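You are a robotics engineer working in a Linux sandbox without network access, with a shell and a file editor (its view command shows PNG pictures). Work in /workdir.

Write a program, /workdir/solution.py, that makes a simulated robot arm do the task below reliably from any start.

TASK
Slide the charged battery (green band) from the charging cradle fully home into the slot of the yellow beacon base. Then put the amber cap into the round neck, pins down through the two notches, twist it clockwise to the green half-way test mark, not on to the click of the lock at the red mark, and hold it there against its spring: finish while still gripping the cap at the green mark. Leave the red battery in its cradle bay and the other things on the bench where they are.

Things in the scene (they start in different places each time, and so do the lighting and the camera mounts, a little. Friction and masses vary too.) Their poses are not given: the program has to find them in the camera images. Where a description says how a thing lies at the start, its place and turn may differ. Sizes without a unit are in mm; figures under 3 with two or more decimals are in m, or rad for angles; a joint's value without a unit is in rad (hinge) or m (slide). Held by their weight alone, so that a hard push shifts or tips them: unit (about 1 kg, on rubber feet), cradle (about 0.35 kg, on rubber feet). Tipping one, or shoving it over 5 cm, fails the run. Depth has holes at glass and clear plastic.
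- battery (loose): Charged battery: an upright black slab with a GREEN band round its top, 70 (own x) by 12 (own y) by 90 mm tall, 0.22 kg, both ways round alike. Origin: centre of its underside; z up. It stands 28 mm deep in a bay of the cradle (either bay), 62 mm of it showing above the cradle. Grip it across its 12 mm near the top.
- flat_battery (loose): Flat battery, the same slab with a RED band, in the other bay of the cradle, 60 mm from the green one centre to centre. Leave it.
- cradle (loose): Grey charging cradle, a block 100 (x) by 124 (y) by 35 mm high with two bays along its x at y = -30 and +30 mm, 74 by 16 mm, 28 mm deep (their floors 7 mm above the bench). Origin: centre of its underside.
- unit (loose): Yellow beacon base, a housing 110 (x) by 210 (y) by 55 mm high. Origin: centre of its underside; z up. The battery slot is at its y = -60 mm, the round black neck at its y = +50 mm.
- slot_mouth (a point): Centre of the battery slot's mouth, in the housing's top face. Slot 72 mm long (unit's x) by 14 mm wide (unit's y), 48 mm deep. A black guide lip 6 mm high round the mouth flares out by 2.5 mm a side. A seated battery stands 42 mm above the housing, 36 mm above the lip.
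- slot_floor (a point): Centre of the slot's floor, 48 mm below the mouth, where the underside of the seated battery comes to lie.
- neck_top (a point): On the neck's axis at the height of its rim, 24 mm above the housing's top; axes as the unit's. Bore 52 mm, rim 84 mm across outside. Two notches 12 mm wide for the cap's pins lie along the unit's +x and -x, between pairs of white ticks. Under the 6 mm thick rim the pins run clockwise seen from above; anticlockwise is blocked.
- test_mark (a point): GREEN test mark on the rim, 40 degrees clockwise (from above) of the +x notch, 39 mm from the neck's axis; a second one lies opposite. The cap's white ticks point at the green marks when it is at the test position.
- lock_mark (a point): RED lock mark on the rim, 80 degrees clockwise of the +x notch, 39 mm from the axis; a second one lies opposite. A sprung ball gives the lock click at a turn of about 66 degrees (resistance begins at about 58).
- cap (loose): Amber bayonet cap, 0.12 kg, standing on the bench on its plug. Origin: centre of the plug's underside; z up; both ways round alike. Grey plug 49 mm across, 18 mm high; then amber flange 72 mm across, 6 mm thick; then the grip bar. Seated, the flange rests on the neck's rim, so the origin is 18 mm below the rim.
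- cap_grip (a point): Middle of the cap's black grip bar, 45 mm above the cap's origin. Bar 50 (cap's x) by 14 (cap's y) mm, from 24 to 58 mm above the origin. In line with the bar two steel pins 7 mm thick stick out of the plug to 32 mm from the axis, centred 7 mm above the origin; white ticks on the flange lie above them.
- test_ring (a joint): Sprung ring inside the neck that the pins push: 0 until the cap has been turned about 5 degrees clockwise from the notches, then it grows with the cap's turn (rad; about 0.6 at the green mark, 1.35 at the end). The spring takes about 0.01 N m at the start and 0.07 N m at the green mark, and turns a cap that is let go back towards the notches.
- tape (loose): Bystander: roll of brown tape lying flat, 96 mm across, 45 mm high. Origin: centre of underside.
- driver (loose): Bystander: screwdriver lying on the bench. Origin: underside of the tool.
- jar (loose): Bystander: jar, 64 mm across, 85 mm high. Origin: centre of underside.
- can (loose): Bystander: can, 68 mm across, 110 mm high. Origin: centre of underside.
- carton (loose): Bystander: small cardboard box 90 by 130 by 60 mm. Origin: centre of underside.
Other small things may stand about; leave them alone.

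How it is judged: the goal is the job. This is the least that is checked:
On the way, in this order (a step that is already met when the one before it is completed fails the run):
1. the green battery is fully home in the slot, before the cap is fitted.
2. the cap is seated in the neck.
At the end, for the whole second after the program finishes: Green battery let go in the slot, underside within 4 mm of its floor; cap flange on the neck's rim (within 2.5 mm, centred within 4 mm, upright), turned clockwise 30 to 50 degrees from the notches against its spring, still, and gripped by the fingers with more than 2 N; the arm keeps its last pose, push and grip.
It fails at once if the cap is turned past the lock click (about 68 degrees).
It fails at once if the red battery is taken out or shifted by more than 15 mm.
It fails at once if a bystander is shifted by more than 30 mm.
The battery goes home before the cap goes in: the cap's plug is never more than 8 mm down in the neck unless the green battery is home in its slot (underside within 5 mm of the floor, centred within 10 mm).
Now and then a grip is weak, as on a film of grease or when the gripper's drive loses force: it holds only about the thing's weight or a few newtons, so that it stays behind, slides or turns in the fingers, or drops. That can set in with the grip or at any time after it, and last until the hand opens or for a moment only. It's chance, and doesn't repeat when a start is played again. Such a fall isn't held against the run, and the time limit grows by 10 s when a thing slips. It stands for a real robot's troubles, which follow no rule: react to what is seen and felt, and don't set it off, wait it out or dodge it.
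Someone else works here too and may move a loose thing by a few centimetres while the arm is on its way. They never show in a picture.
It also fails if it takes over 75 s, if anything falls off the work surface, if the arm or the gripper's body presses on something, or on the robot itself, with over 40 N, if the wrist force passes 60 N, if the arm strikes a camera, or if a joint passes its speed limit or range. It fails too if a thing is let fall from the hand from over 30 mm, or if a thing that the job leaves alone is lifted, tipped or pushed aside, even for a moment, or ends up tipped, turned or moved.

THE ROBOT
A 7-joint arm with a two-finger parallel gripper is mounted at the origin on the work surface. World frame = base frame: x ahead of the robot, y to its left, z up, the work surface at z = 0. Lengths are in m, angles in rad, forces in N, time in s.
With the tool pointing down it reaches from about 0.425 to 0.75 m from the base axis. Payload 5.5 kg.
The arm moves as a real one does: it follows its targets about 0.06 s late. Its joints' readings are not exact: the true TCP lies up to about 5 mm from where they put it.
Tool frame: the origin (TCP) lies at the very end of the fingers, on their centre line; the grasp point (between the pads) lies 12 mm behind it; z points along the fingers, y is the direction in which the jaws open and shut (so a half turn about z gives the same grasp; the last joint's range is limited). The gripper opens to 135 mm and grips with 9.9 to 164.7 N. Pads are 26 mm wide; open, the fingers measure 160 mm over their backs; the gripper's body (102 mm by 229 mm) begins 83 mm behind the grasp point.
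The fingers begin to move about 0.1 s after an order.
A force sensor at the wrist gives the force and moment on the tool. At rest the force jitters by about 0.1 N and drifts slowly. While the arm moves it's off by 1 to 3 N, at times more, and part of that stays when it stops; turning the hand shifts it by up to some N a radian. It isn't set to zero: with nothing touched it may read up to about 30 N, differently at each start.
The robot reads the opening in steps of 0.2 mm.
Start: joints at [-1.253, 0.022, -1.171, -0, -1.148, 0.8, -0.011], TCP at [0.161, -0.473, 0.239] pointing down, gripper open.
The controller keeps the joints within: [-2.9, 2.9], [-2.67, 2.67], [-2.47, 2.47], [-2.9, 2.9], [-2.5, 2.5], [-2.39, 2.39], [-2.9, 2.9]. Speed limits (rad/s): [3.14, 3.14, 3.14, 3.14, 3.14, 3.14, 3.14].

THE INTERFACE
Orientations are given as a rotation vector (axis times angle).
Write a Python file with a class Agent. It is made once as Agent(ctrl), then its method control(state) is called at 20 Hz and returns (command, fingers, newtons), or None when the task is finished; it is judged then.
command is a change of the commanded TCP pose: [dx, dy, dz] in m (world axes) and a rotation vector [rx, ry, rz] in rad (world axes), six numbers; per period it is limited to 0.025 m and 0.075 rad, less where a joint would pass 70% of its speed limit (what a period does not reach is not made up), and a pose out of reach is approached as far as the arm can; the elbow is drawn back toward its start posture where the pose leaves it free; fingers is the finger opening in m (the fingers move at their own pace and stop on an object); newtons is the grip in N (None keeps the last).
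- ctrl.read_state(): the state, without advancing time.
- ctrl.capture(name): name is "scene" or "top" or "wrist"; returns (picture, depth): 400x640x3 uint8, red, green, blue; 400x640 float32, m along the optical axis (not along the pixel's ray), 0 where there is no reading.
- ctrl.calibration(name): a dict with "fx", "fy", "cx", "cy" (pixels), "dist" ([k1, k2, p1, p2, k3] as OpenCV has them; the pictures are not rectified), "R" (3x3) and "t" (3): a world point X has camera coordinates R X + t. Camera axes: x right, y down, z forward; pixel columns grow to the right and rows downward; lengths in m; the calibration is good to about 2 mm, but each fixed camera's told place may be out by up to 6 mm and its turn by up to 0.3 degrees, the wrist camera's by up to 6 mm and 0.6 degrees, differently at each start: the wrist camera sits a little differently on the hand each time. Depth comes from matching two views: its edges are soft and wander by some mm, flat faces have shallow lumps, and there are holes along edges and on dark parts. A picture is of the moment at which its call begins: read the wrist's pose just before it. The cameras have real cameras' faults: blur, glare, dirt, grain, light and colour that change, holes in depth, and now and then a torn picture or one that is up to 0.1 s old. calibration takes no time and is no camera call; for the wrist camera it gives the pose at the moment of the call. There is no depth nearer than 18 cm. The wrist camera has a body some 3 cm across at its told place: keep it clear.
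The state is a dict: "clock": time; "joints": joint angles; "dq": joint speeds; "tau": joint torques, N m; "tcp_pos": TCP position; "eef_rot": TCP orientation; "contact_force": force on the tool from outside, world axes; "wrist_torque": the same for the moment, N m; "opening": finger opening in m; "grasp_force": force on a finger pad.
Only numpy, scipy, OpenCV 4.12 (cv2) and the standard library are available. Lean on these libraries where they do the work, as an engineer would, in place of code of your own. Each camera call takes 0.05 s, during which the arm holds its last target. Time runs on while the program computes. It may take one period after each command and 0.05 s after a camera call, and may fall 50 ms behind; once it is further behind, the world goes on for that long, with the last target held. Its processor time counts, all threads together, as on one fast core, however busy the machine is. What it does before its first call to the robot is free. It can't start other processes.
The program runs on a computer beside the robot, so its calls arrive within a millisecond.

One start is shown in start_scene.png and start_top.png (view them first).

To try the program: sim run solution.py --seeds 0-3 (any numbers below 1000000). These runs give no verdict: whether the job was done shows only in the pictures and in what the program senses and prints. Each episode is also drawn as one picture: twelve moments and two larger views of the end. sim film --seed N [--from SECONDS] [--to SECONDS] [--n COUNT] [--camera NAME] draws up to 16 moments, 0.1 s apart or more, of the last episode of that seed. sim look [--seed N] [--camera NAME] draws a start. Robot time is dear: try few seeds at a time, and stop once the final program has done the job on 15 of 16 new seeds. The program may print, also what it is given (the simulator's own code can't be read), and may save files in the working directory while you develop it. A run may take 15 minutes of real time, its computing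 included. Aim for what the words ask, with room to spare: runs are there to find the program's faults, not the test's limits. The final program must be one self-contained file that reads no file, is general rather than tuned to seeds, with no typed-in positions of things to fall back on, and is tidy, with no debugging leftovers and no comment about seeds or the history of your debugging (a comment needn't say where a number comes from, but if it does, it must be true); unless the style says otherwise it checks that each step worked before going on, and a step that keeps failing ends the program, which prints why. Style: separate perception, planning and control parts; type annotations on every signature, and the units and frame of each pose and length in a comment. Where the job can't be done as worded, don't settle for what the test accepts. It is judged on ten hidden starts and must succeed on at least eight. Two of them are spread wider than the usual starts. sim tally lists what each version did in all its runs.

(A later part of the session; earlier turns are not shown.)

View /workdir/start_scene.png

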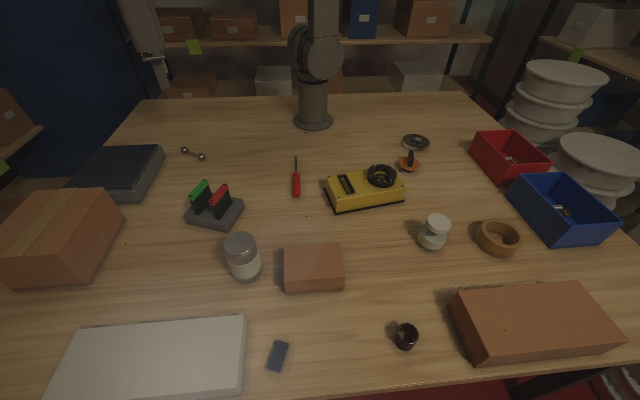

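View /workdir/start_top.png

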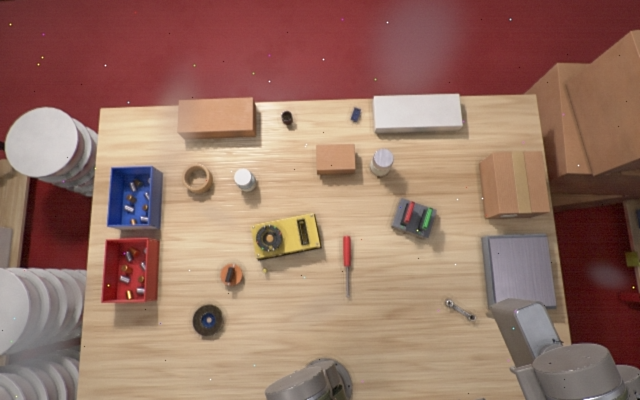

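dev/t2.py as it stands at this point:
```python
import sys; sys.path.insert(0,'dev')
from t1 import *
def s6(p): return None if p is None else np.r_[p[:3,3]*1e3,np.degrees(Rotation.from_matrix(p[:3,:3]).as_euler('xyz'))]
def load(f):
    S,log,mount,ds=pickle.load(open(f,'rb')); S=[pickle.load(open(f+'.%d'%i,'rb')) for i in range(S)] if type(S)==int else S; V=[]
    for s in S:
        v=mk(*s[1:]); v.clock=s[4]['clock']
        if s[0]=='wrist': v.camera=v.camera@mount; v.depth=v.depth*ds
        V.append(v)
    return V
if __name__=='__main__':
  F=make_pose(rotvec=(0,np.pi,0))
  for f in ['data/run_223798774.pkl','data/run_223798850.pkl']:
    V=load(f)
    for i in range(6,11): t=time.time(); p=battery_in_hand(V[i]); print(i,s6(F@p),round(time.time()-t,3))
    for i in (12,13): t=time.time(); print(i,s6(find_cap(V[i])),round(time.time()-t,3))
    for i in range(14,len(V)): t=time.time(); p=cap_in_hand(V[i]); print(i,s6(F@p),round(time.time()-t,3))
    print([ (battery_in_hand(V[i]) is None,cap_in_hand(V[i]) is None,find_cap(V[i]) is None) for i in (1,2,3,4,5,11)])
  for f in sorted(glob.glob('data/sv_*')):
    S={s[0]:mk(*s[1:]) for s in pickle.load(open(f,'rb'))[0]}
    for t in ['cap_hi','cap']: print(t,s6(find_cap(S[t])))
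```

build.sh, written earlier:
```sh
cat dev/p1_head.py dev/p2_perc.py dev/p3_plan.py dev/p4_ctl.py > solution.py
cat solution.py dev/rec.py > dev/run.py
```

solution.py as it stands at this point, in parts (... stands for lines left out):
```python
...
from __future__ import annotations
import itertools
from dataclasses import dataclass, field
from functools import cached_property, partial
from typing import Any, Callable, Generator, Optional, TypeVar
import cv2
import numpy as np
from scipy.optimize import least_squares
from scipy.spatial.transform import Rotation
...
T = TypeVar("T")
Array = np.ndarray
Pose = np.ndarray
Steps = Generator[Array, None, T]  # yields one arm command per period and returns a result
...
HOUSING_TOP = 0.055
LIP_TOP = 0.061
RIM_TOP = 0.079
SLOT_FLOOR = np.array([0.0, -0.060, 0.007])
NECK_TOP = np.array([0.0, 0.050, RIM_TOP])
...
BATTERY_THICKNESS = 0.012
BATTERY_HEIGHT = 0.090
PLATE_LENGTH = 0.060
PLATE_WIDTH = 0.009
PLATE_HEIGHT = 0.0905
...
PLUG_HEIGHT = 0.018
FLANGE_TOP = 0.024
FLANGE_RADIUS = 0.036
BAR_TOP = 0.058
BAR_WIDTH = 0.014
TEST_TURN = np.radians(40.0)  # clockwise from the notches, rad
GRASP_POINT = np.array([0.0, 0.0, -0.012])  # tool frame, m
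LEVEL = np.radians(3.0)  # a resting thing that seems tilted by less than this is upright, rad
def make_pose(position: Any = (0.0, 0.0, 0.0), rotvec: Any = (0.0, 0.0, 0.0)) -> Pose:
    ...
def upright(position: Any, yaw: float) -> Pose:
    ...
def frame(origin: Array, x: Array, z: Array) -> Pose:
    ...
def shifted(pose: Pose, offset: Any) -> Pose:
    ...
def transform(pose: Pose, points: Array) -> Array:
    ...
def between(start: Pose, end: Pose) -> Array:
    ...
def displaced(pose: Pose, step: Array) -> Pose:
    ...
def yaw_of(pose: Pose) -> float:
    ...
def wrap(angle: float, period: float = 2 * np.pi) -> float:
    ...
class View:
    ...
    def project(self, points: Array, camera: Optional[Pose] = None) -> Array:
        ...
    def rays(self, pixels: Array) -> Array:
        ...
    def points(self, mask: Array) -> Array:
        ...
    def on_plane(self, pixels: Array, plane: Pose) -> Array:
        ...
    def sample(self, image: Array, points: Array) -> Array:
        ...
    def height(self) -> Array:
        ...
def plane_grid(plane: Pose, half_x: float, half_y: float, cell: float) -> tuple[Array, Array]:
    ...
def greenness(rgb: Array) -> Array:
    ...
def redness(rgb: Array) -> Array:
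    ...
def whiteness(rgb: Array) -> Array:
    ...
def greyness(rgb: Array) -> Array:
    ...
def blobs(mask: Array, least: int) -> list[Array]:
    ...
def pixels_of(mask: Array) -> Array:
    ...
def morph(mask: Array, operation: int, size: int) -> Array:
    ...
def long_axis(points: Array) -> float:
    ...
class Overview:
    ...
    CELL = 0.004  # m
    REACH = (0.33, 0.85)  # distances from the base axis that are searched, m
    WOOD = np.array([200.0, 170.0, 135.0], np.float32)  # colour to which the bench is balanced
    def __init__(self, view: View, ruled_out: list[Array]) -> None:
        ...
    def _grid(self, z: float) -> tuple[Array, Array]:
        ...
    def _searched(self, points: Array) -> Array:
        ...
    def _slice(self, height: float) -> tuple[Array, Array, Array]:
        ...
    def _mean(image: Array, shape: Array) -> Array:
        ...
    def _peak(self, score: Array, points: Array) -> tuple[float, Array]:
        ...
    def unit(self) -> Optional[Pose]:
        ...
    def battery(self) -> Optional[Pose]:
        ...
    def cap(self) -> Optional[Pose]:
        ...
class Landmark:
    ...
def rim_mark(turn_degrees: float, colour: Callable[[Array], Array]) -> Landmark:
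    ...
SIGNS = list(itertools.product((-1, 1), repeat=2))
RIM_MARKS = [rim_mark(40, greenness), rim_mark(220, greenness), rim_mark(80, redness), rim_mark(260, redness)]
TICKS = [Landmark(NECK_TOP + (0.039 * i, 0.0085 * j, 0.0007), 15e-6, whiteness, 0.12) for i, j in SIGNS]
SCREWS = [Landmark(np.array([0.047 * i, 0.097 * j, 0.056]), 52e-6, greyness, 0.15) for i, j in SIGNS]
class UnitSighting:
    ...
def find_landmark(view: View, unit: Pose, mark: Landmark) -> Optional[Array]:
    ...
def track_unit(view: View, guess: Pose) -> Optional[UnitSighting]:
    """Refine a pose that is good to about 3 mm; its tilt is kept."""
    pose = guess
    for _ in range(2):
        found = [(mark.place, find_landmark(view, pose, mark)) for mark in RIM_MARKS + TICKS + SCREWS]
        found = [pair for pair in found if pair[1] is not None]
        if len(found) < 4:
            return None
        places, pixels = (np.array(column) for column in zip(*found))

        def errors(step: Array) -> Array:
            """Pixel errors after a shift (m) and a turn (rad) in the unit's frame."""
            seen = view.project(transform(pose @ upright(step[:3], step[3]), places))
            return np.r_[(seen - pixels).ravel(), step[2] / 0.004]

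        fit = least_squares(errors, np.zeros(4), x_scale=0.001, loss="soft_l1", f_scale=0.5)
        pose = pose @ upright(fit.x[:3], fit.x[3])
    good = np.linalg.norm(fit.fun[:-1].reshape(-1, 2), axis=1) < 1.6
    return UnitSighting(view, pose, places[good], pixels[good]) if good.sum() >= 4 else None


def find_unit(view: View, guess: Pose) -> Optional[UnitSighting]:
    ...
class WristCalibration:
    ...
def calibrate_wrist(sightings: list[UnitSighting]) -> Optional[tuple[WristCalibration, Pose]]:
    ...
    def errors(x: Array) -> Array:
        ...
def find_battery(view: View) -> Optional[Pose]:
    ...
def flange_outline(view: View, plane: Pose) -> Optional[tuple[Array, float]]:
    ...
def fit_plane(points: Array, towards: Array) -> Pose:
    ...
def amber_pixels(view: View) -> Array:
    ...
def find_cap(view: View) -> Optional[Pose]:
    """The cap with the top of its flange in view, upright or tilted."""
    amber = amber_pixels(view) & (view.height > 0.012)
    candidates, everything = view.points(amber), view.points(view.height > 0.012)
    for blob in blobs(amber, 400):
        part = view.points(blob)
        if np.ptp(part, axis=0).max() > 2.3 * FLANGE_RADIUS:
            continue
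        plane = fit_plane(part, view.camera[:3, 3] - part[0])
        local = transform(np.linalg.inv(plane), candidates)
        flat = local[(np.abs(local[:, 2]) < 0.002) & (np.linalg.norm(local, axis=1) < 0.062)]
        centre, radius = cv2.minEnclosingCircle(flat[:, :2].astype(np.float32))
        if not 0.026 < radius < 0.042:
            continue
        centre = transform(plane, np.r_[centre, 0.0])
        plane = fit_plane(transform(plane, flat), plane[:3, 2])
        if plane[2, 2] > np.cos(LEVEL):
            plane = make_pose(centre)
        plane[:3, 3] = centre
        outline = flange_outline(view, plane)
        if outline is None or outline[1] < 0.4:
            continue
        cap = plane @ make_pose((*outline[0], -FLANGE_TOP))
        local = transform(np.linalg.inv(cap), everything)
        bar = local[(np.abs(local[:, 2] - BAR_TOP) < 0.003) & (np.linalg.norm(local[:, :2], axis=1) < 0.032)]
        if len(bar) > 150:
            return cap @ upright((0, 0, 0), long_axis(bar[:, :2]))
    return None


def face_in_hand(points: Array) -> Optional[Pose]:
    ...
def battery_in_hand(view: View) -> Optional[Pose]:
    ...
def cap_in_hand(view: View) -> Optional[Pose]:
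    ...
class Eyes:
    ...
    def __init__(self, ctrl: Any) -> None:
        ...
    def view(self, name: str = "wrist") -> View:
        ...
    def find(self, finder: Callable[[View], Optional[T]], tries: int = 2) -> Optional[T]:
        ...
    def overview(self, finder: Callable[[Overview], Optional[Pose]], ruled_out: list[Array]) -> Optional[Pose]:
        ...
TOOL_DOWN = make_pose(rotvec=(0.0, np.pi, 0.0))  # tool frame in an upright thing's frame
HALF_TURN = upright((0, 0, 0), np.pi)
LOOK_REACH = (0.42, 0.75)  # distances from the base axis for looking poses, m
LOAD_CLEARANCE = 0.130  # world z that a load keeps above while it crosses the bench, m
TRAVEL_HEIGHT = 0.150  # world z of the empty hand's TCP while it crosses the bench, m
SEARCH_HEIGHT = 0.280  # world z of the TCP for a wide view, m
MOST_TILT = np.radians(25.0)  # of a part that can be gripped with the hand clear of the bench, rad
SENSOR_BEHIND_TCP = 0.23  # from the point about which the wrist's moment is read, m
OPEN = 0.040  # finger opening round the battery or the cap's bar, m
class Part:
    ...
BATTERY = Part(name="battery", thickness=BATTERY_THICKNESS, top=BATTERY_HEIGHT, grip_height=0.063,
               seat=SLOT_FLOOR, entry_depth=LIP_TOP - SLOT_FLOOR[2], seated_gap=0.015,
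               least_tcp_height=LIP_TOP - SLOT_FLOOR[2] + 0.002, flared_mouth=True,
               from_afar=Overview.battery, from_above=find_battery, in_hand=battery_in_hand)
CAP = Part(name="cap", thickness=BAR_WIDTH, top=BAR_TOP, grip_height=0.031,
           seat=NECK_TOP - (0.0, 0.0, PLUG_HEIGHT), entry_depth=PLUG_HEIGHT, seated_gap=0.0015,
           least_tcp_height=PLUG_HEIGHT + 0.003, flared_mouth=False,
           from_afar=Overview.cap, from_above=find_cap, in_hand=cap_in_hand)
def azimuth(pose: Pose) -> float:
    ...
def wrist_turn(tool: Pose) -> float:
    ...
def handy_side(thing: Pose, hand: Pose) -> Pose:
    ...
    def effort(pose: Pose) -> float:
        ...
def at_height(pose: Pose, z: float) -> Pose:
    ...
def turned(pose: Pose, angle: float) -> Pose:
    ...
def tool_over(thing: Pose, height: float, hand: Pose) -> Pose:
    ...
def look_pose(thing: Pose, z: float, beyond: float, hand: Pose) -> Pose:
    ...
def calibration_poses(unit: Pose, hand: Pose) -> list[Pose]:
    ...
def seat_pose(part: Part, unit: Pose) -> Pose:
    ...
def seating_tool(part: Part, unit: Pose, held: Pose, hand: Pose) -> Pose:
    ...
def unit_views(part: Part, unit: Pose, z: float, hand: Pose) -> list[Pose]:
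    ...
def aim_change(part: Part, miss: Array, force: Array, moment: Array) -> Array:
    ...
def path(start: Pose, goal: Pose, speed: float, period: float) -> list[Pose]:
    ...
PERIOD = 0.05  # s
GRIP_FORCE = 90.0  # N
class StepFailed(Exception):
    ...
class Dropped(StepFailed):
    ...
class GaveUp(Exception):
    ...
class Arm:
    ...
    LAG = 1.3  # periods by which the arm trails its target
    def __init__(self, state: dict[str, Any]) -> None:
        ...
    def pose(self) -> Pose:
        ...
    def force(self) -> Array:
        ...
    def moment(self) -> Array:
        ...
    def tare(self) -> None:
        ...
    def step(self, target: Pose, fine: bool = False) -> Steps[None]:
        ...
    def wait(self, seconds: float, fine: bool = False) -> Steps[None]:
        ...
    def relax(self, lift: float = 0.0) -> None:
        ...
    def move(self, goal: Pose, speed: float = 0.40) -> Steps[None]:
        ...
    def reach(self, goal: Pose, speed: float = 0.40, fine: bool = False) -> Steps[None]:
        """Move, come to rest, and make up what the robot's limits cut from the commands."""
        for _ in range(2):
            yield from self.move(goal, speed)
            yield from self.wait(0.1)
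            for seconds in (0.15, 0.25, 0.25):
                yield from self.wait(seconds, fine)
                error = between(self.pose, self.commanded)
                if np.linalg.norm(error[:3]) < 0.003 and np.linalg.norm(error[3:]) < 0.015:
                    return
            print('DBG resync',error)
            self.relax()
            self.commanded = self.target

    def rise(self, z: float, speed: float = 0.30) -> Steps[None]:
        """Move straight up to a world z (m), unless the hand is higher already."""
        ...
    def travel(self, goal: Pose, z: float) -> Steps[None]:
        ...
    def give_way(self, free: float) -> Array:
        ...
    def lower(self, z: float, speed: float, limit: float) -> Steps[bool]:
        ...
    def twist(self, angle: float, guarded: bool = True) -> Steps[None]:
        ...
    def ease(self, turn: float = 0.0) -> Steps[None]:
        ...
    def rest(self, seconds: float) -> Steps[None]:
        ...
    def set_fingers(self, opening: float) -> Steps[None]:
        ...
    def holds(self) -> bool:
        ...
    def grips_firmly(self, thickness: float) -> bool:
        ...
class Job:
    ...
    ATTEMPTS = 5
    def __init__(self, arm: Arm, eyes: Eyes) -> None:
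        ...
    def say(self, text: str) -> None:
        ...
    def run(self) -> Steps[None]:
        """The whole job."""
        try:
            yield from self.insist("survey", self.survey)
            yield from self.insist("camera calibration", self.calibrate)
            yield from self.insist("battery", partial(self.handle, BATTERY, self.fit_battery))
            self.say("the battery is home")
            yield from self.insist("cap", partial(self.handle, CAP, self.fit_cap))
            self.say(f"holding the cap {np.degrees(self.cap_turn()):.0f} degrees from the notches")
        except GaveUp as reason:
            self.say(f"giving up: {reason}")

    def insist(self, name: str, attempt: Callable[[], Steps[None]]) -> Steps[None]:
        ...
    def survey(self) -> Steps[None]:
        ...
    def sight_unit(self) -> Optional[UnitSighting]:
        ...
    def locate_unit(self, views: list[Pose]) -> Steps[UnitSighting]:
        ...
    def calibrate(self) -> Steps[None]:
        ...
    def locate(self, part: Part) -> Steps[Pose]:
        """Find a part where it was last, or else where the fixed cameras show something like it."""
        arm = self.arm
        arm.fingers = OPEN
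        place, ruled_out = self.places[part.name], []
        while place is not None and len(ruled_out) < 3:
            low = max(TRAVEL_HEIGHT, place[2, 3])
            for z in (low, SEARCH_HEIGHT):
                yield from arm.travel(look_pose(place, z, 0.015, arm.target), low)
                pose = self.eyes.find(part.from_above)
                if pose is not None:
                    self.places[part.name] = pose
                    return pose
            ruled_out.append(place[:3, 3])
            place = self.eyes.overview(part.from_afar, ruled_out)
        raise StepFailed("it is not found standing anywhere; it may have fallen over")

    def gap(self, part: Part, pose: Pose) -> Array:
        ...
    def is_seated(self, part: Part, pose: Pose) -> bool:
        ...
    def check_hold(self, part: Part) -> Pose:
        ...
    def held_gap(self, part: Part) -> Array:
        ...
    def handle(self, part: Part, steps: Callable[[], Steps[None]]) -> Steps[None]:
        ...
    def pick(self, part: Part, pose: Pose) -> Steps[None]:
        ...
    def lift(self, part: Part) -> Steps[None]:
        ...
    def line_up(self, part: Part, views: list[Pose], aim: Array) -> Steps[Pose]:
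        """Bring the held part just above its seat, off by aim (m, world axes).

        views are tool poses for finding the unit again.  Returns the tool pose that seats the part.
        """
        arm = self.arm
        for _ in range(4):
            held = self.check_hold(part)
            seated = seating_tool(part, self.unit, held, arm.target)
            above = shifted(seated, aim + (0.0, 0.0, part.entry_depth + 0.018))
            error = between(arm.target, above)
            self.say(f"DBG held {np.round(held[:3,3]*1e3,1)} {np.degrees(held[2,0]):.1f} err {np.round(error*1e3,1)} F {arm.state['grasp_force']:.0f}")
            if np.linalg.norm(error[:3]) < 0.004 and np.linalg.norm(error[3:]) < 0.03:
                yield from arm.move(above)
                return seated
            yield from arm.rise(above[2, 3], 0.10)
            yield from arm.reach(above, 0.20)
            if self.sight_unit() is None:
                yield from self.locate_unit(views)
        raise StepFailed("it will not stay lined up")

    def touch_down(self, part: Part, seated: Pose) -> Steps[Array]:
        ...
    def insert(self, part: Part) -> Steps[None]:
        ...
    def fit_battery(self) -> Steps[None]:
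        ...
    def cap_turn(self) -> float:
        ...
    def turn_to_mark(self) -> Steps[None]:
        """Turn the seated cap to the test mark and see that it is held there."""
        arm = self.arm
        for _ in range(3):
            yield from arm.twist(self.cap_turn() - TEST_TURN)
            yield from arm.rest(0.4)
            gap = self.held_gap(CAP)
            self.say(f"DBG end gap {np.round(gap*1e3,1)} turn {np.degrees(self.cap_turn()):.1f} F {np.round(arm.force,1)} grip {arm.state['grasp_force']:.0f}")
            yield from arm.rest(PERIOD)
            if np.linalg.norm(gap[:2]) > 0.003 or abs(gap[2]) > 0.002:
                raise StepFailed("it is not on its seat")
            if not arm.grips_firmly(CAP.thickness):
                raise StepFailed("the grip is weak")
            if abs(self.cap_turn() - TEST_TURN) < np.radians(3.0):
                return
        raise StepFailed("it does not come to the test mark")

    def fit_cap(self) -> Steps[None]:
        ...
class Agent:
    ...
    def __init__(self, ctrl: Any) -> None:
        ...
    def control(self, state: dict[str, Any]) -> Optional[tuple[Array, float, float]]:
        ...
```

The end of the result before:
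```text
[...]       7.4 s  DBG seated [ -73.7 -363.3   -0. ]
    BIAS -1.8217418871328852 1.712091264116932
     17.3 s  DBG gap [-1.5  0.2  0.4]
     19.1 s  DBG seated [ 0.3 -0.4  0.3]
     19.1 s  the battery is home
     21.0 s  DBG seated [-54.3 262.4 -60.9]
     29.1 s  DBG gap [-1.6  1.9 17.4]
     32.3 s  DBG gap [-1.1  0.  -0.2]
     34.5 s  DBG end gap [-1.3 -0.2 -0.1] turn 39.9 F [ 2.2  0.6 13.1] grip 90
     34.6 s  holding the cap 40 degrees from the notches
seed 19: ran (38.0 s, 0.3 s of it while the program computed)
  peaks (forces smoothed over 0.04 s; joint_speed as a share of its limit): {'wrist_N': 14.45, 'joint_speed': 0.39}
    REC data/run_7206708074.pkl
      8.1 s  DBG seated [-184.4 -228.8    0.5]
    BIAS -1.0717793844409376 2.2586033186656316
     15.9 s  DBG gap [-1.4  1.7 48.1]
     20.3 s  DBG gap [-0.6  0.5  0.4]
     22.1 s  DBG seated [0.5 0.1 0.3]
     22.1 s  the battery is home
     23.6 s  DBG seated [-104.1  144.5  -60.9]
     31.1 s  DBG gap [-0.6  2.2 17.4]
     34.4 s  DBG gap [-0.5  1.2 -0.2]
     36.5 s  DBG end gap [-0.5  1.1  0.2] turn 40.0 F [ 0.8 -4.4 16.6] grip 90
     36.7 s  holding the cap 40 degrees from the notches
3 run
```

```bash
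cd /workdir; python3 - <<'E'
import sys; sys.path.insert(0,'dev')
from t2 import *
for f,a,b,fn in [('6435983011',10,21,battery_in_hand),('6110992512',26,28,cap_in_hand)]:
  for v in load('data/run_%s.pkl'%f):
    if a<v.clock<b:
        p=fn(v); print(f,round(v.clock,2),s6(p))
for f in ['7206470237','7206503197','7206708074','6863722382']:
    n,log,*_=pickle.load(open('data/run_%s.pkl'%f,'rb')); L=[l[0] for l in log]
    i=next(i for i,s in enumerate(L) if s['grasp_force']>5); F=np.array([s['contact_force']-L[i-3]['contact_force'] for s in L[i:i+32]]); print('max sideways N at lift',np.linalg.norm(F[:,:2],axis=1).max())
exec(open('dev/ed.py').read())
s=open(P4).read(); s=''.join(l for l in s.splitlines(True) if 'DBG' not in l); open(P4,'w').write(s)
cut(P4,'''        place, ruled_out = self.places[part.name], []''','    def gap(','''        for _ in range(2):
            place, ruled_out = self.places[part.name], []
            while place is not None and len(ruled_out) < 2:
                low = max(TRAVEL_HEIGHT, place[2, 3])
                for z in (low, SEARCH_HEIGHT):
                    yield from arm.travel(look_pose(place, z, 0.015, arm.target), low)
                    pose = self.eyes.find(part.from_above)
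                    if pose is not None:
                        self.places[part.name] = pose
                        return pose
                ruled_out.append(place[:3, 3])
                place = self.eyes.overview(part.from_afar, ruled_out)
        raise GaveUp(f"the {part.name} is not found standing anywhere; it may have fallen over")

''')
sub(P2,'''        centre, radius = cv2.minEnclosingCircle(flat''','''        if len(flat) < 200:
            continue
        centre, radius = cv2.minEnclosingCircle(flat''')
sub(P4,'''            self.say(f"holding the cap {np.degrees(self.cap_turn()):.0f} degrees from the notches")
''','')
sub(P4,'''            if abs(self.cap_turn() - TEST_TURN) < np.radians(3.0):
''','''            if abs(self.cap_turn() - TEST_TURN) < np.radians(3.0):
                self.say(f"holding the cap {np.degrees(self.cap_turn()):.1f} degrees from the notches, "
                         f"{gap[2] * 1000:.1f} mm above its seat, with a push of {arm.force[2]:.0f} N")
''')
sub(P4,'''            held = self.check_hold(part)
            seated = seating_tool(part, self.unit, held, arm.target)''','''            seated = seating_tool(part, self.unit, self.check_hold(part), arm.target)''')
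E
sh dev/build.sh; awk 'length>115' solution.py | wc -l; cat solution.py
```

```text
6435983011 10.38 [ -0.25   0.    62.68 180.    -0.11 180.  ]
6435983011 10.93 [ -0.25   0.    72.82 180.     0.04 180.  ]
6435983011 12.68 None
6435983011 13.32 None
6435983011 14.57 [ -0.07   0.    62.59 180.    -0.25 180.  ]
6435983011 14.97 [ -0.2    0.    62.44 180.    -0.16 180.  ]
6435983011 15.53 [  0.76   0.    64.62 180.    -0.27 180.  ]
6435983011 17.62 None
6435983011 18.27 None
6435983011 19.52 [ -0.27   0.    62.71 180.    -0.41 180.  ]
6435983011 19.93 [ -0.85   0.    62.58 180.    -0.12 180.  ]
6435983011 20.48 [ -0.7    0.    62.6  180.    -0.23 180.  ]
6435983011 20.52 [ -0.74   0.    62.56 180.    -0.2  180.  ]
6110992512 26.32 [  0.54   0.2   31.34 180.    -0.29 180.  ]
6110992512 26.72 [  0.58  -0.38  30.81 180.    -0.54 180.  ]
6110992512 27.27 [  0.6   -0.41  40.94 180.    -0.43 180.  ]
max sideways N at lift 1.7459369565836145
max sideways N at lift 3.409941824325687
max sideways N at lift 2.2472010564625564
max sideways N at lift 2.2623155513024553
0
"""Put the charged battery into the beacon base, then fit the cap and hold it at the test mark.

Conventions: lengths in m, angles in rad, forces in N, times in s.  A Pose is a 4x4 matrix that
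takes points from a thing's own frame to the world (robot base) frame, unless its comment names
another frame.  The parts of the file: geometry, perception, planning, control, and the job.
"""
from __future__ import annotations

import itertools
from dataclasses import dataclass, field
from functools import cached_property, partial
from typing import Any, Callable, Generator, Optional, TypeVar

import cv2
import numpy as np
from scipy.optimize import least_squares
from scipy.spatial.transform import Rotation

cv2.setNumThreads(1)

T = TypeVar("T")
Array = np.ndarray
Pose = np.ndarray
Steps = Generator[Array, None, T]  # yields one arm command per period and returns a result

# ======================================================================================
# Geometry
# ======================================================================================

# Heights above the unit's underside and places in the unit's frame, m.
HOUSING_TOP = 0.055
LIP_TOP = 0.061
RIM_TOP = 0.079
SLOT_FLOOR = np.array([0.0, -0.060, 0.007])
NECK_TOP = np.array([0.0, 0.050, RIM_TOP])

# Battery, in its own frame, m.  The green plate lies on its top face.
BATTERY_THICKNESS = 0.012
BATTERY_HEIGHT = 0.090
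PLATE_LENGTH = 0.060
PLATE_WIDTH = 0.009
PLATE_HEIGHT = 0.0905

# Cap, in its own frame, m.
PLUG_HEIGHT = 0.018
FLANGE_TOP = 0.024
FLANGE_RADIUS = 0.036
BAR_TOP = 0.058
BAR_WIDTH = 0.014
TEST_TURN = np.radians(40.0)  # clockwise from the notches, rad

GRASP_POINT = np.array([0.0, 0.0, -0.012])  # tool frame, m
LEVEL = np.radians(3.0)  # a resting thing that seems tilted by less than this is upright, rad


def make_pose(position: Any = (0.0, 0.0, 0.0), rotvec: Any = (0.0, 0.0, 0.0)) -> Pose:
    """Pose from a position (m) and a rotation vector (rad), both in the parent frame."""
    pose = np.eye(4)
    pose[:3, :3] = cv2.Rodrigues(np.array(rotvec, float))[0]
    pose[:3, 3] = position
    return pose


def upright(position: Any, yaw: float) -> Pose:
    """Pose at a position (m), turned by yaw (rad) about the parent frame's z."""
    return make_pose(position, (0.0, 0.0, yaw))


def frame(origin: Array, x: Array, z: Array) -> Pose:
    """Pose at an origin (m) with the given z direction and its x as near as can be to x."""
    z = z / np.linalg.norm(z)
    y = np.cross(z, x)
    y = y / np.linalg.norm(y)
    pose = make_pose(origin)
    pose[:3, :3] = np.c_[np.cross(y, z), y, z]
    return pose


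def shifted(pose: Pose, offset: Any) -> Pose:
    """The pose moved by an offset (m, parent frame)."""
    return make_pose(offset) @ pose


def transform(pose: Pose, points: Array) -> Array:
    """Points (..., 3; m) from the pose's own frame to its parent frame."""
    return points @ pose[:3, :3].T + pose[:3, 3]


def between(start: Pose, end: Pose) -> Array:
    """Shift (m) and rotation vector (rad), in the parent's axes, that take start to end."""
    turn = Rotation.from_matrix(end[:3, :3] @ start[:3, :3].T).as_rotvec()
    return np.r_[end[:3, 3] - start[:3, 3], turn]


def displaced(pose: Pose, step: Array) -> Pose:
    """The pose after a shift (m) and a turn about its own origin (rad), in the parent's axes."""
    result = make_pose(pose[:3, 3] + step[:3], step[3:])
    result[:3, :3] = result[:3, :3] @ pose[:3, :3]
    return result


def yaw_of(pose: Pose) -> float:
    """Heading of the pose's x axis in the parent frame, rad."""
    return float(np.arctan2(pose[1, 0], pose[0, 0]))


def wrap(angle: float, period: float = 2 * np.pi) -> float:
    """The angle (rad) brought within half a period of zero."""
    return (angle + period / 2) % period - period / 2


# ======================================================================================
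# Perception
# ======================================================================================

@dataclass
class View:
    """One picture with its depth and the camera's pose."""

    rgb: Array  # float32, 0 to 255
    depth: Array  # m along the optical axis, 0 where there is no reading
    matrix: Array  # 3x3 intrinsics, pixels
    dist: Array  # OpenCV distortion coefficients
    camera: Pose  # camera frame to world
    tool: Pose  # tool frame to world when the picture was taken

    def project(self, points: Array, camera: Optional[Pose] = None) -> Array:
        """Pixels (..., 2) of world points (..., 3; m), as seen from this or a given camera pose."""
        local = transform(np.linalg.inv(self.camera if camera is None else camera), points)
        x, y = local[..., 0] / local[..., 2], local[..., 1] / local[..., 2]
        k1, k2, p1, p2, k3 = self.dist
        r2 = x * x + y * y
        radial = 1 + r2 * (k1 + r2 * (k2 + r2 * k3))
        bent = np.stack([x * radial + 2 * p1 * x * y + p2 * (r2 + 2 * x * x),
                         y * radial + 2 * p2 * x * y + p1 * (r2 + 2 * y * y)], axis=-1)
        return bent * np.diag(self.matrix)[:2] + self.matrix[:2, 2]

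    def rays(self, pixels: Array) -> Array:
        """World directions (n, 3) through pixels (n, 2), of unit length along the optical axis."""
        if len(pixels) == 0:
            return np.zeros((0, 3))
        flat = cv2.undistortPoints(np.array(pixels, float).reshape(-1, 1, 2), self.matrix, self.dist)
        return np.c_[flat[:, 0], np.ones(len(flat))] @ self.camera[:3, :3].T

    def points(self, mask: Array) -> Array:
        """World points (n, 3; m) of the masked pixels that have depth."""
        rows, cols = np.nonzero((mask > 0) & (self.depth > 0))
        return self.camera[:3, 3] + self.rays(np.c_[cols, rows]) * self.depth[rows, cols, None]

    def on_plane(self, pixels: Array, plane: Pose) -> Array:
        """Where the pixels' rays meet the xy plane of a pose, in that pose's frame (n, 2; m)."""
        eye = transform(np.linalg.inv(plane), self.camera[:3, 3])
        rays = self.rays(pixels) @ plane[:3, :3]
        return (eye - rays * (eye[2] / rays[:, 2:]))[:, :2]

    def sample(self, image: Array, points: Array) -> Array:
        """The image's values at a grid of world points (h, w, 3; m), 0 outside the picture."""
        return cv2.remap(image, self.project(points).astype(np.float32), None, cv2.INTER_LINEAR)

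    @cached_property
    def height(self) -> Array:
        """World z of each pixel (m), -1 where there is no depth."""
        rows, cols = self.depth.shape
        coarse = np.meshgrid(np.arange(3.5, cols, 8), np.arange(3.5, rows, 8))
        slope = self.rays(np.stack(coarse, axis=-1).reshape(-1, 2))[:, 2].reshape(coarse[0].shape)
        slope = cv2.resize(slope.astype(np.float32), (cols, rows))
        return np.where(self.depth > 0, self.camera[2, 3] + slope * self.depth, -1).astype(np.float32)


def plane_grid(plane: Pose, half_x: float, half_y: float, cell: float) -> tuple[Array, Array]:
    """A grid on a pose's xy plane (sizes in m): its local xy (h, w, 2) and world points (h, w, 3)."""
    xs = np.arange(-round(half_x / cell), round(half_x / cell) + 1) * cell
    ys = np.arange(-round(half_y / cell), round(half_y / cell) + 1) * cell
    local = np.stack(np.meshgrid(xs, ys, indexing="ij"), axis=-1)
    return local, local @ plane[:3, :2].T + plane[:3, 3]


def greenness(rgb: Array) -> Array:
    """Excess of green over the other channels, as a share of the brightness."""
    return (rgb[..., 1] - np.maximum(rgb[..., 0], rgb[..., 2])) / (rgb[..., 1] + 30)


def redness(rgb: Array) -> Array:
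    """Excess of red over the other channels, as a share of the brightness."""
    return (rgb[..., 0] - np.maximum(rgb[..., 1], rgb[..., 2])) / (rgb[..., 0] + 30)


def whiteness(rgb: Array) -> Array:
    """Level of the weakest channel, 0 to 1."""
    return np.minimum(np.minimum(rgb[..., 0], rgb[..., 1]), rgb[..., 2]) / 255


def greyness(rgb: Array) -> Array:
    """Blue as a share of green: high on steel, low on yellow."""
    return rgb[..., 2] / (rgb[..., 1] + 10)


def blobs(mask: Array, least: int) -> list[Array]:
    """Masks of the connected parts of at least so many pixels, the largest first."""
    _, labels, stats, _ = cv2.connectedComponentsWithStats(mask.astype(np.uint8))
    areas = stats[1:, cv2.CC_STAT_AREA]
    return [labels == i + 1 for i in np.argsort(-areas)[:12] if areas[i] >= least]


def pixels_of(mask: Array) -> Array:
    """Columns and rows (n, 2) of a mask's pixels."""
    return np.argwhere(mask)[:, ::-1]


def morph(mask: Array, operation: int, size: int) -> Array:
    """An OpenCV morphology with a disc of the given diameter in pixels."""
    disc = cv2.getStructuringElement(cv2.MORPH_ELLIPSE, (size, size))
    return cv2.morphologyEx(mask.astype(np.uint8), operation, disc) > 0


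def long_axis(points: Array) -> float:
    """Heading (rad) along which points (n, 2; m) spread most."""
    (xx, xy), (_, yy) = np.cov(points.T)
    return 0.5 * float(np.arctan2(2 * xy, xx - yy))


# ---------------------------------------------------------------- overview of the bench

class Overview:
    """Rough poses (good to about 1 cm) of the things on the bench, from a fixed camera."""

    CELL = 0.004  # m
    REACH = (0.33, 0.85)  # distances from the base axis that are searched, m
    WOOD = np.array([200.0, 170.0, 135.0], np.float32)  # colour to which the bench is balanced

    def __init__(self, view: View, ruled_out: list[Array]) -> None:
        """ruled_out: world points (m) round which a closer look has found nothing."""
        self.view, self.ruled_out = view, ruled_out
        _, points = self._grid(0.0)
        heights = view.sample(view.height, points)
        bare = (np.abs(heights) < 0.015) & self._searched(points)
        self.bench = float(np.median(heights[bare]))  # the bench's world z as this camera has it, m
        wood = np.median(view.sample(view.rgb, points)[bare], axis=0)
        self.rgb = cv2.GaussianBlur(view.rgb * (self.WOOD / wood), (3, 3), 0.6)

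    def _grid(self, z: float) -> tuple[Array, Array]:
        """Grid over the work area at world height z (m)."""
        return plane_grid(make_pose((0.52, 0.0, z)), 0.36, 0.60, self.CELL)

    def _searched(self, points: Array) -> Array:
        """Which world points (m) lie in the searched ring and are not ruled out."""
        radius = np.hypot(points[..., 0], points[..., 1])
        searched = (radius > self.REACH[0]) & (radius < self.REACH[1])
        for place in self.ruled_out:
            searched = searched & (np.linalg.norm(points[..., :2] - place[:2], axis=-1) > 0.06)
        return searched

    def _slice(self, height: float) -> tuple[Array, Array, Array]:
        """On a level so high above the bench (m): world points, colours as HSV, and the heights seen (m)."""
        _, points = self._grid(self.bench + height)
        heights = self.view.sample(cv2.medianBlur(self.view.height, 3), points) - self.bench
        return points, cv2.cvtColor(self.view.sample(self.rgb, points), cv2.COLOR_RGB2HSV), heights

    @staticmethod
    def _mean(image: Array, shape: Array) -> Array:
        """Mean of a grid image over a shape (a mask) laid round each cell."""
        return cv2.filter2D(image.astype(np.float32), -1, (shape / shape.sum()).astype(np.float32))

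    def _peak(self, score: Array, points: Array) -> tuple[float, Array]:
        """The best score in the searched area and its place on the bench (world, m)."""
        best = np.unravel_index(np.argmax(np.where(self._searched(points), score, -9)), score.shape)
        return float(score[best]), np.r_[points[best][:2], 0.0]

    def unit(self) -> Optional[Pose]:
        """The unit: a yellow rectangle at the housing's height with the neck's ring above it."""
        points, hsv, heights = self._slice(HOUSING_TOP)
        yellow = np.clip((hsv[..., 0] - 32) / 6, 0, 1) * (hsv[..., 0] < 70) * (hsv[..., 1] > 0.2)
        face = (0.5 + 0.5 * yellow) * (np.abs(heights - HOUSING_TOP) < 0.014)
        radius = np.linalg.norm(plane_grid(np.eye(4), 0.045, 0.045, self.CELL)[0], axis=-1)
        ring = self._mean(np.abs(heights - RIM_TOP) < 0.015, (radius > 0.027) & (radius < 0.040))
        best, pose = 0.75, None
        for yaw in np.radians(np.arange(0, 360, 10)):
            local = plane_grid(upright((0, 0, 0), -yaw), 0.145, 0.145, self.CELL)[1]
            x, y = np.abs(local[..., 0]), local[..., 1]
            housing = (x < 0.055) & (np.abs(y) < 0.105)
            top = housing & (np.hypot(x, y - NECK_TOP[1]) > 0.042)
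            around = (x < 0.075) & (np.abs(y) < 0.125) & ~housing
            kernel = (top / top.sum() - around / around.sum()).astype(np.float32)
            to_neck = np.round(transform(upright((0, 0, 0), yaw), NECK_TOP)[:2] / self.CELL).astype(int)
            match = cv2.filter2D(face.astype(np.float32), -1, kernel) + 0.5 * np.roll(ring, -to_neck, (0, 1))
            score, place = self._peak(match, points)
            if score > best:
                best, pose = score, upright(place, yaw)
        return pose

    def battery(self) -> Optional[Pose]:
        """The standing charged battery's green top: its centre, with x along its length."""
        green = greenness(self.rgb)
        raised = morph(np.abs(self.view.height - self.bench - 0.105) < 0.055, cv2.MORPH_DILATE, 3)
        for least in (0.08, 0.03, 0.0):  # glare pales the band
            for blob in blobs((green > least) & raised, 15):
                points = self.view.points(blob)
                if len(points) < 5 or not self._searched(points[0]):
                    continue
                centre = np.median(points, axis=0)
                flat = self.view.on_plane(pixels_of(blob), make_pose(centre))
                width, length = sorted(cv2.minAreaRect(flat.astype(np.float32))[1])
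                if 0.040 < length < 0.095 and width < 0.6 * length:
                    return upright(centre - (0.0, 0.0, self.bench), long_axis(flat))
        return None

    def cap(self) -> Optional[Pose]:
< truncated lines 329-965 >
...) -> Steps[None]:
        """Stay in contact without building up force."""
        for _ in range(round(seconds / PERIOD)):
            yield from self.ease()

    def set_fingers(self, opening: float) -> Steps[None]:
        """Order an opening (m) and wait until the fingers have stopped."""
        self.fingers = opening
        yield from self.wait(0.2)
        for _ in range(20):
            before = self.state["opening"]
            yield from self.wait(PERIOD)
            if abs(self.state["opening"] - before) < 0.0005:
                return

    def holds(self) -> bool:
        """Whether the fingers are ordered shut and something keeps them apart."""
        return self.fingers == 0.0 and self.state["opening"] > 0.006

    def grips_firmly(self, thickness: float) -> bool:
        """Whether the pads lie flat on something so thick (m) with the force that was ordered."""
        return abs(self.state["opening"] - thickness) < 0.0015 and self.state["grasp_force"] > GRIP_FORCE / 2


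# ======================================================================================
# The job
# ======================================================================================

class Job:
    """The task, step by step.  Each attempt starts from what is seen, not from what was meant."""

    ATTEMPTS = 5

    def __init__(self, arm: Arm, eyes: Eyes) -> None:
        self.arm, self.eyes = arm, eyes
        self.unit = np.eye(4)  # latest estimate of the unit's pose
        self.places: dict[str, Pose] = {}  # where each part was last seen or lost

    def say(self, text: str) -> None:
        """Print a line of progress."""
        print(f"{self.arm.state['clock']:5.1f} s  {text}")

    def run(self) -> Steps[None]:
        """The whole job."""
        try:
            yield from self.insist("survey", self.survey)
            yield from self.insist("camera calibration", self.calibrate)
            yield from self.insist("battery", partial(self.handle, BATTERY, self.fit_battery))
            self.say("the battery is home")
            yield from self.insist("cap", partial(self.handle, CAP, self.fit_cap))
        except GaveUp as reason:
            self.say(f"giving up: {reason}")

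    def insist(self, name: str, attempt: Callable[[], Steps[None]]) -> Steps[None]:
        """Repeat an attempt until it works, a few times at most."""
        for _ in range(self.ATTEMPTS):
            try:
                yield from attempt()
                return
            except StepFailed as reason:
                self.say(f"{name}: {reason}")
        raise GaveUp(f"the {name} step failed {self.ATTEMPTS} times")

    # ------------------------------------------------------------ finding things

    def survey(self) -> Steps[None]:
        """Find everything roughly while the arm is still out of the way."""
        yield from self.arm.wait(PERIOD)
        finders = {"unit": Overview.unit, BATTERY.name: BATTERY.from_afar, CAP.name: CAP.from_afar}
        found = {name: self.eyes.overview(finder, []) for name, finder in finders.items()}
        missing = [name for name, pose in found.items() if pose is None]
        if missing:
            raise StepFailed(f"the fixed cameras do not show the {' or the '.join(missing)}")
        self.unit = found.pop("unit")
        self.places = found

    def sight_unit(self) -> Optional[UnitSighting]:
        """Look for the unit from where the hand is, and keep its pose."""
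        sighting = self.eyes.find(partial(find_unit, guess=self.unit))
        if sighting is not None:
            self.unit = sighting.pose
        return sighting

    def locate_unit(self, views: list[Pose]) -> Steps[UnitSighting]:
        """Sight the unit from the first of some tool poses from which it shows."""
        for pose in views:
            yield from self.arm.travel(pose, pose[2, 3])
            sighting = self.sight_unit()
            if sighting is not None:
                return sighting
        raise StepFailed("the wrist camera does not find the unit")

    def calibrate(self) -> Steps[None]:
        """Find how the wrist camera sits by turning the hand over the unit."""
        self.arm.fingers = OPEN
        sightings = []
        for pose in calibration_poses(self.unit, self.arm.target):
            sightings.append((yield from self.locate_unit([pose, at_height(pose, SEARCH_HEIGHT)])))
        result = calibrate_wrist(sightings)
        if result is None:
            raise StepFailed("the views of the unit disagree")
        self.eyes.calibration, self.unit = result

    def locate(self, part: Part) -> Steps[Pose]:
        """Find a part where it was last, or else where the fixed cameras show something like it."""
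        arm = self.arm
        arm.fingers = OPEN
        for _ in range(2):
            place, ruled_out = self.places[part.name], []
            while place is not None and len(ruled_out) < 2:
                low = max(TRAVEL_HEIGHT, place[2, 3])
                for z in (low, SEARCH_HEIGHT):
                    yield from arm.travel(look_pose(place, z, 0.015, arm.target), low)
                    pose = self.eyes.find(part.from_above)
                    if pose is not None:
                        self.places[part.name] = pose
                        return pose
                ruled_out.append(place[:3, 3])
                place = self.eyes.overview(part.from_afar, ruled_out)
        raise GaveUp(f"the {part.name} is not found standing anywhere; it may have fallen over")

    def gap(self, part: Part, pose: Pose) -> Array:
        """How far a part at a pose is from its seat, m, in the world's axes."""
        return pose[:3, 3] - seat_pose(part, self.unit)[:3, 3]

    def is_seated(self, part: Part, pose: Pose) -> bool:
        """Whether a part that was just seen at a pose rests on its seat."""
        if np.linalg.norm(self.gap(part, pose)) < 0.06:
            self.sight_unit()
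        gap = self.gap(part, pose)
        return bool(np.linalg.norm(gap[:2]) < 0.006 and abs(gap[2]) < 0.0025)

    def check_hold(self, part: Part) -> Pose:
        """The held part's pose in the tool frame, as it is now."""
        held = self.eyes.find(part.in_hand, 3) if self.arm.holds() else None
        if held is None:
            raise Dropped("it is not seen in the fingers")
        self.places[part.name] = self.arm.pose @ held
        return held

    def held_gap(self, part: Part) -> Array:
        """How far the held part is from its seat by a fresh look at both, m, in the world's axes."""
        self.sight_unit()
        return self.gap(part, self.arm.pose @ self.check_hold(part))

    # ------------------------------------------------------------ handling a part

    def handle(self, part: Part, steps: Callable[[], Steps[None]]) -> Steps[None]:
        """Run a part's steps; if it gets out of hand, note where and leave the fingers empty."""
        arm = self.arm
        try:
            yield from steps()
        except Dropped:
            self.places[part.name] = arm.pose @ TOOL_DOWN
            if arm.holds():  # it hangs askew, so it is set down before it is let go
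                yield from arm.lower(part.grip_height, 0.030, 5.0)
            yield from arm.set_fingers(max(OPEN, arm.state["opening"] + 0.02))
            raise

    def pick(self, part: Part, pose: Pose) -> Steps[None]:
        """Grip a part that was seen at a pose."""
        arm = self.arm
        if pose[2, 2] < np.cos(MOST_TILT):
            raise StepFailed("it lies on its side, where the hand cannot grip it")
        above = tool_over(pose, part.top + 0.035, arm.target)
        yield from arm.travel(above, TRAVEL_HEIGHT)
        closer = self.eyes.find(part.from_above, 3)
        if closer is None:
            raise StepFailed("it is not where it was")
        shift = between(above, tool_over(closer, part.top + 0.035, arm.target))
        if np.linalg.norm(shift[:3]) > 0.010 or np.linalg.norm(shift[3:]) > 0.2:
            raise StepFailed("it has moved")
        arm.tare()
        yield from arm.reach(tool_over(closer, part.grip_height, arm.target), 0.10, fine=True)
        between_pads = self.eyes.find(part.in_hand, 3)
        if between_pads is None or abs(between_pads[1, 3]) > 0.004:
            raise StepFailed("it is not between the pads")
        yield from arm.set_fingers(0.0)
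        if not arm.grips_firmly(part.thickness):
            yield from arm.set_fingers(OPEN)
            raise StepFailed("the grip is weak")

    def lift(self, part: Part) -> Steps[None]:
        """Lift the gripped part a little and see that it comes along; if not, put it back."""
        arm, rise = self.arm, 0.012  # m
        start, before = arm.target, self.check_hold(part)
        yield from arm.reach(shifted(start, (0.0, 0.0, rise)), 0.10)
        after = self.eyes.find(part.in_hand, 3)
        slid = rise if after is None else after[2, 3] - before[2, 3]
        if slid > 0.002 or not arm.grips_firmly(part.thickness):
            yield from arm.lower(start[2, 3] + max(slid, 0.0), 0.025, 6.0)
            yield from arm.set_fingers(OPEN)
            raise StepFailed("it slips in the fingers")

    def line_up(self, part: Part, views: list[Pose], aim: Array) -> Steps[Pose]:
        """Bring the held part just above its seat, off by aim (m, world axes).

        views are tool poses for finding the unit again.  Returns the tool pose that seats the part.
        """
        arm = self.arm
        for _ in range(4):
            seated = seating_tool(part, self.unit, self.check_hold(part), arm.target)
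            above = shifted(seated, aim + (0.0, 0.0, part.entry_depth + 0.018))
            error = between(arm.target, above)
            if np.linalg.norm(error[:3]) < 0.004 and np.linalg.norm(error[3:]) < 0.03:
                yield from arm.move(above)
                return seated
            yield from arm.rise(above[2, 3], 0.10)
            yield from arm.reach(above, 0.20)
            if self.sight_unit() is None:
                yield from self.locate_unit(views)
        raise StepFailed("it will not stay lined up")

    def touch_down(self, part: Part, seated: Pose) -> Steps[Array]:
        """Lower the hand to a tool pose's height or until the part touches.

        Returns how the aim should change (m, world axes) if that was not the seat.
        """
        arm, z = self.arm, seated[2, 3]
        lowest = seat_pose(part, self.unit)[2, 3] + part.least_tcp_height
        arm.tare()
        # World z to reach (m), speed (m/s) and force limit (N): through the mouth, down, onto the seat.
        stages = [(z + part.entry_depth - 0.008, 0.020, 8.0), (z + 0.003, 0.030, 10.0), (z - 0.004, 0.010, 6.0)]
        for depth, speed, limit in stages:
            if (yield from arm.lower(max(depth, lowest), speed, limit)):
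                break
        change = aim_change(part, between(seated, arm.pose)[:3], arm.force, arm.moment)
        yield from arm.rest(0.2)
        return change

    def insert(self, part: Part) -> Steps[None]:
        """Take the held part to its seat; if it catches at the mouth, lift it and aim better."""
        arm = self.arm
        views = unit_views(part, self.unit, LOAD_CLEARANCE + self.check_hold(part)[2, 3], arm.target)
        yield from self.locate_unit(views)
        aim = np.zeros(3)  # m, world axes
        for _ in range(4):
            seated = yield from self.line_up(part, views, aim)
            change = yield from self.touch_down(part, seated)
            gap = self.held_gap(part)
            if gap[2] < part.seated_gap and np.linalg.norm(gap[:2]) < 0.006:
                return
            self.say(f"{part.name}: it stopped {gap[2] * 1000:.0f} mm above its seat")
            aim = np.clip(aim + change, -0.005, 0.005)
        raise StepFailed("it does not go in")

    # ------------------------------------------------------------ the battery

    def fit_battery(self) -> Steps[None]:
        """Put the charged battery home in the slot and let it go."""
        if not self.arm.holds():
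            battery = yield from self.locate(BATTERY)
            if self.is_seated(BATTERY, battery):
                return
            yield from self.pick(BATTERY, battery)
            yield from self.lift(BATTERY)
        yield from self.insert(BATTERY)
        yield from self.arm.set_fingers(OPEN)
        if not self.is_seated(BATTERY, (yield from self.locate(BATTERY))):
            raise StepFailed("it is not fully home")

    # ------------------------------------------------------------ the cap

    def cap_turn(self) -> float:
        """The held cap's clockwise turn from the notches, rad."""
        return wrap(yaw_of(self.unit) - yaw_of(self.arm.pose), np.pi)

    def turn_to_mark(self) -> Steps[None]:
        """Turn the seated cap to the test mark and see that it is held there."""
        arm = self.arm
        for _ in range(3):
            yield from arm.twist(self.cap_turn() - TEST_TURN)
            yield from arm.rest(0.4)
            gap = self.held_gap(CAP)
            yield from arm.rest(PERIOD)
            if np.linalg.norm(gap[:2]) > 0.003 or abs(gap[2]) > 0.002:
                raise StepFailed("it is not on its seat")
            if not arm.grips_firmly(CAP.thickness):
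                raise StepFailed("the grip is weak")
            if abs(self.cap_turn() - TEST_TURN) < np.radians(3.0):
                self.say(f"holding the cap {np.degrees(self.cap_turn()):.1f} degrees from the notches, "
                         f"{gap[2] * 1000:.1f} mm above its seat, with a push of {arm.force[2]:.0f} N")
                return
        raise StepFailed("it does not come to the test mark")

    def fit_cap(self) -> Steps[None]:
        """Seat the cap, turn it to the test mark and hold it there."""
        arm, in_neck = self.arm, False
        if not arm.holds():
            cap = yield from self.locate(CAP)
            in_neck = self.is_seated(CAP, cap)
            yield from self.pick(CAP, cap)
            if not in_neck:
                yield from self.lift(CAP)
        if not in_neck:
            yield from self.insert(CAP)
        try:
            yield from self.turn_to_mark()
        except StepFailed:
            # The pins may be under the rim, so the cap is turned back and let go, not lifted.
            yield from arm.twist(self.cap_turn(), guarded=False)
            yield from arm.set_fingers(OPEN)
            raise


class Agent:
    """Runs the job, one command per call."""

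    def __init__(self, ctrl: Any) -> None:
        self.arm = Arm(ctrl.read_state())
        self.eyes = Eyes(ctrl)
        self.steps = Job(self.arm, self.eyes).run()

    def control(self, state: dict[str, Any]) -> Optional[tuple[Array, float, float]]:
        """The next command (m and rad, world axes), finger opening (m) and grip (N); None at the end."""
        self.arm.state = state
        command = next(self.steps, None)
        return None if command is None else (command, self.arm.fingers, GRIP_FORCE)
```

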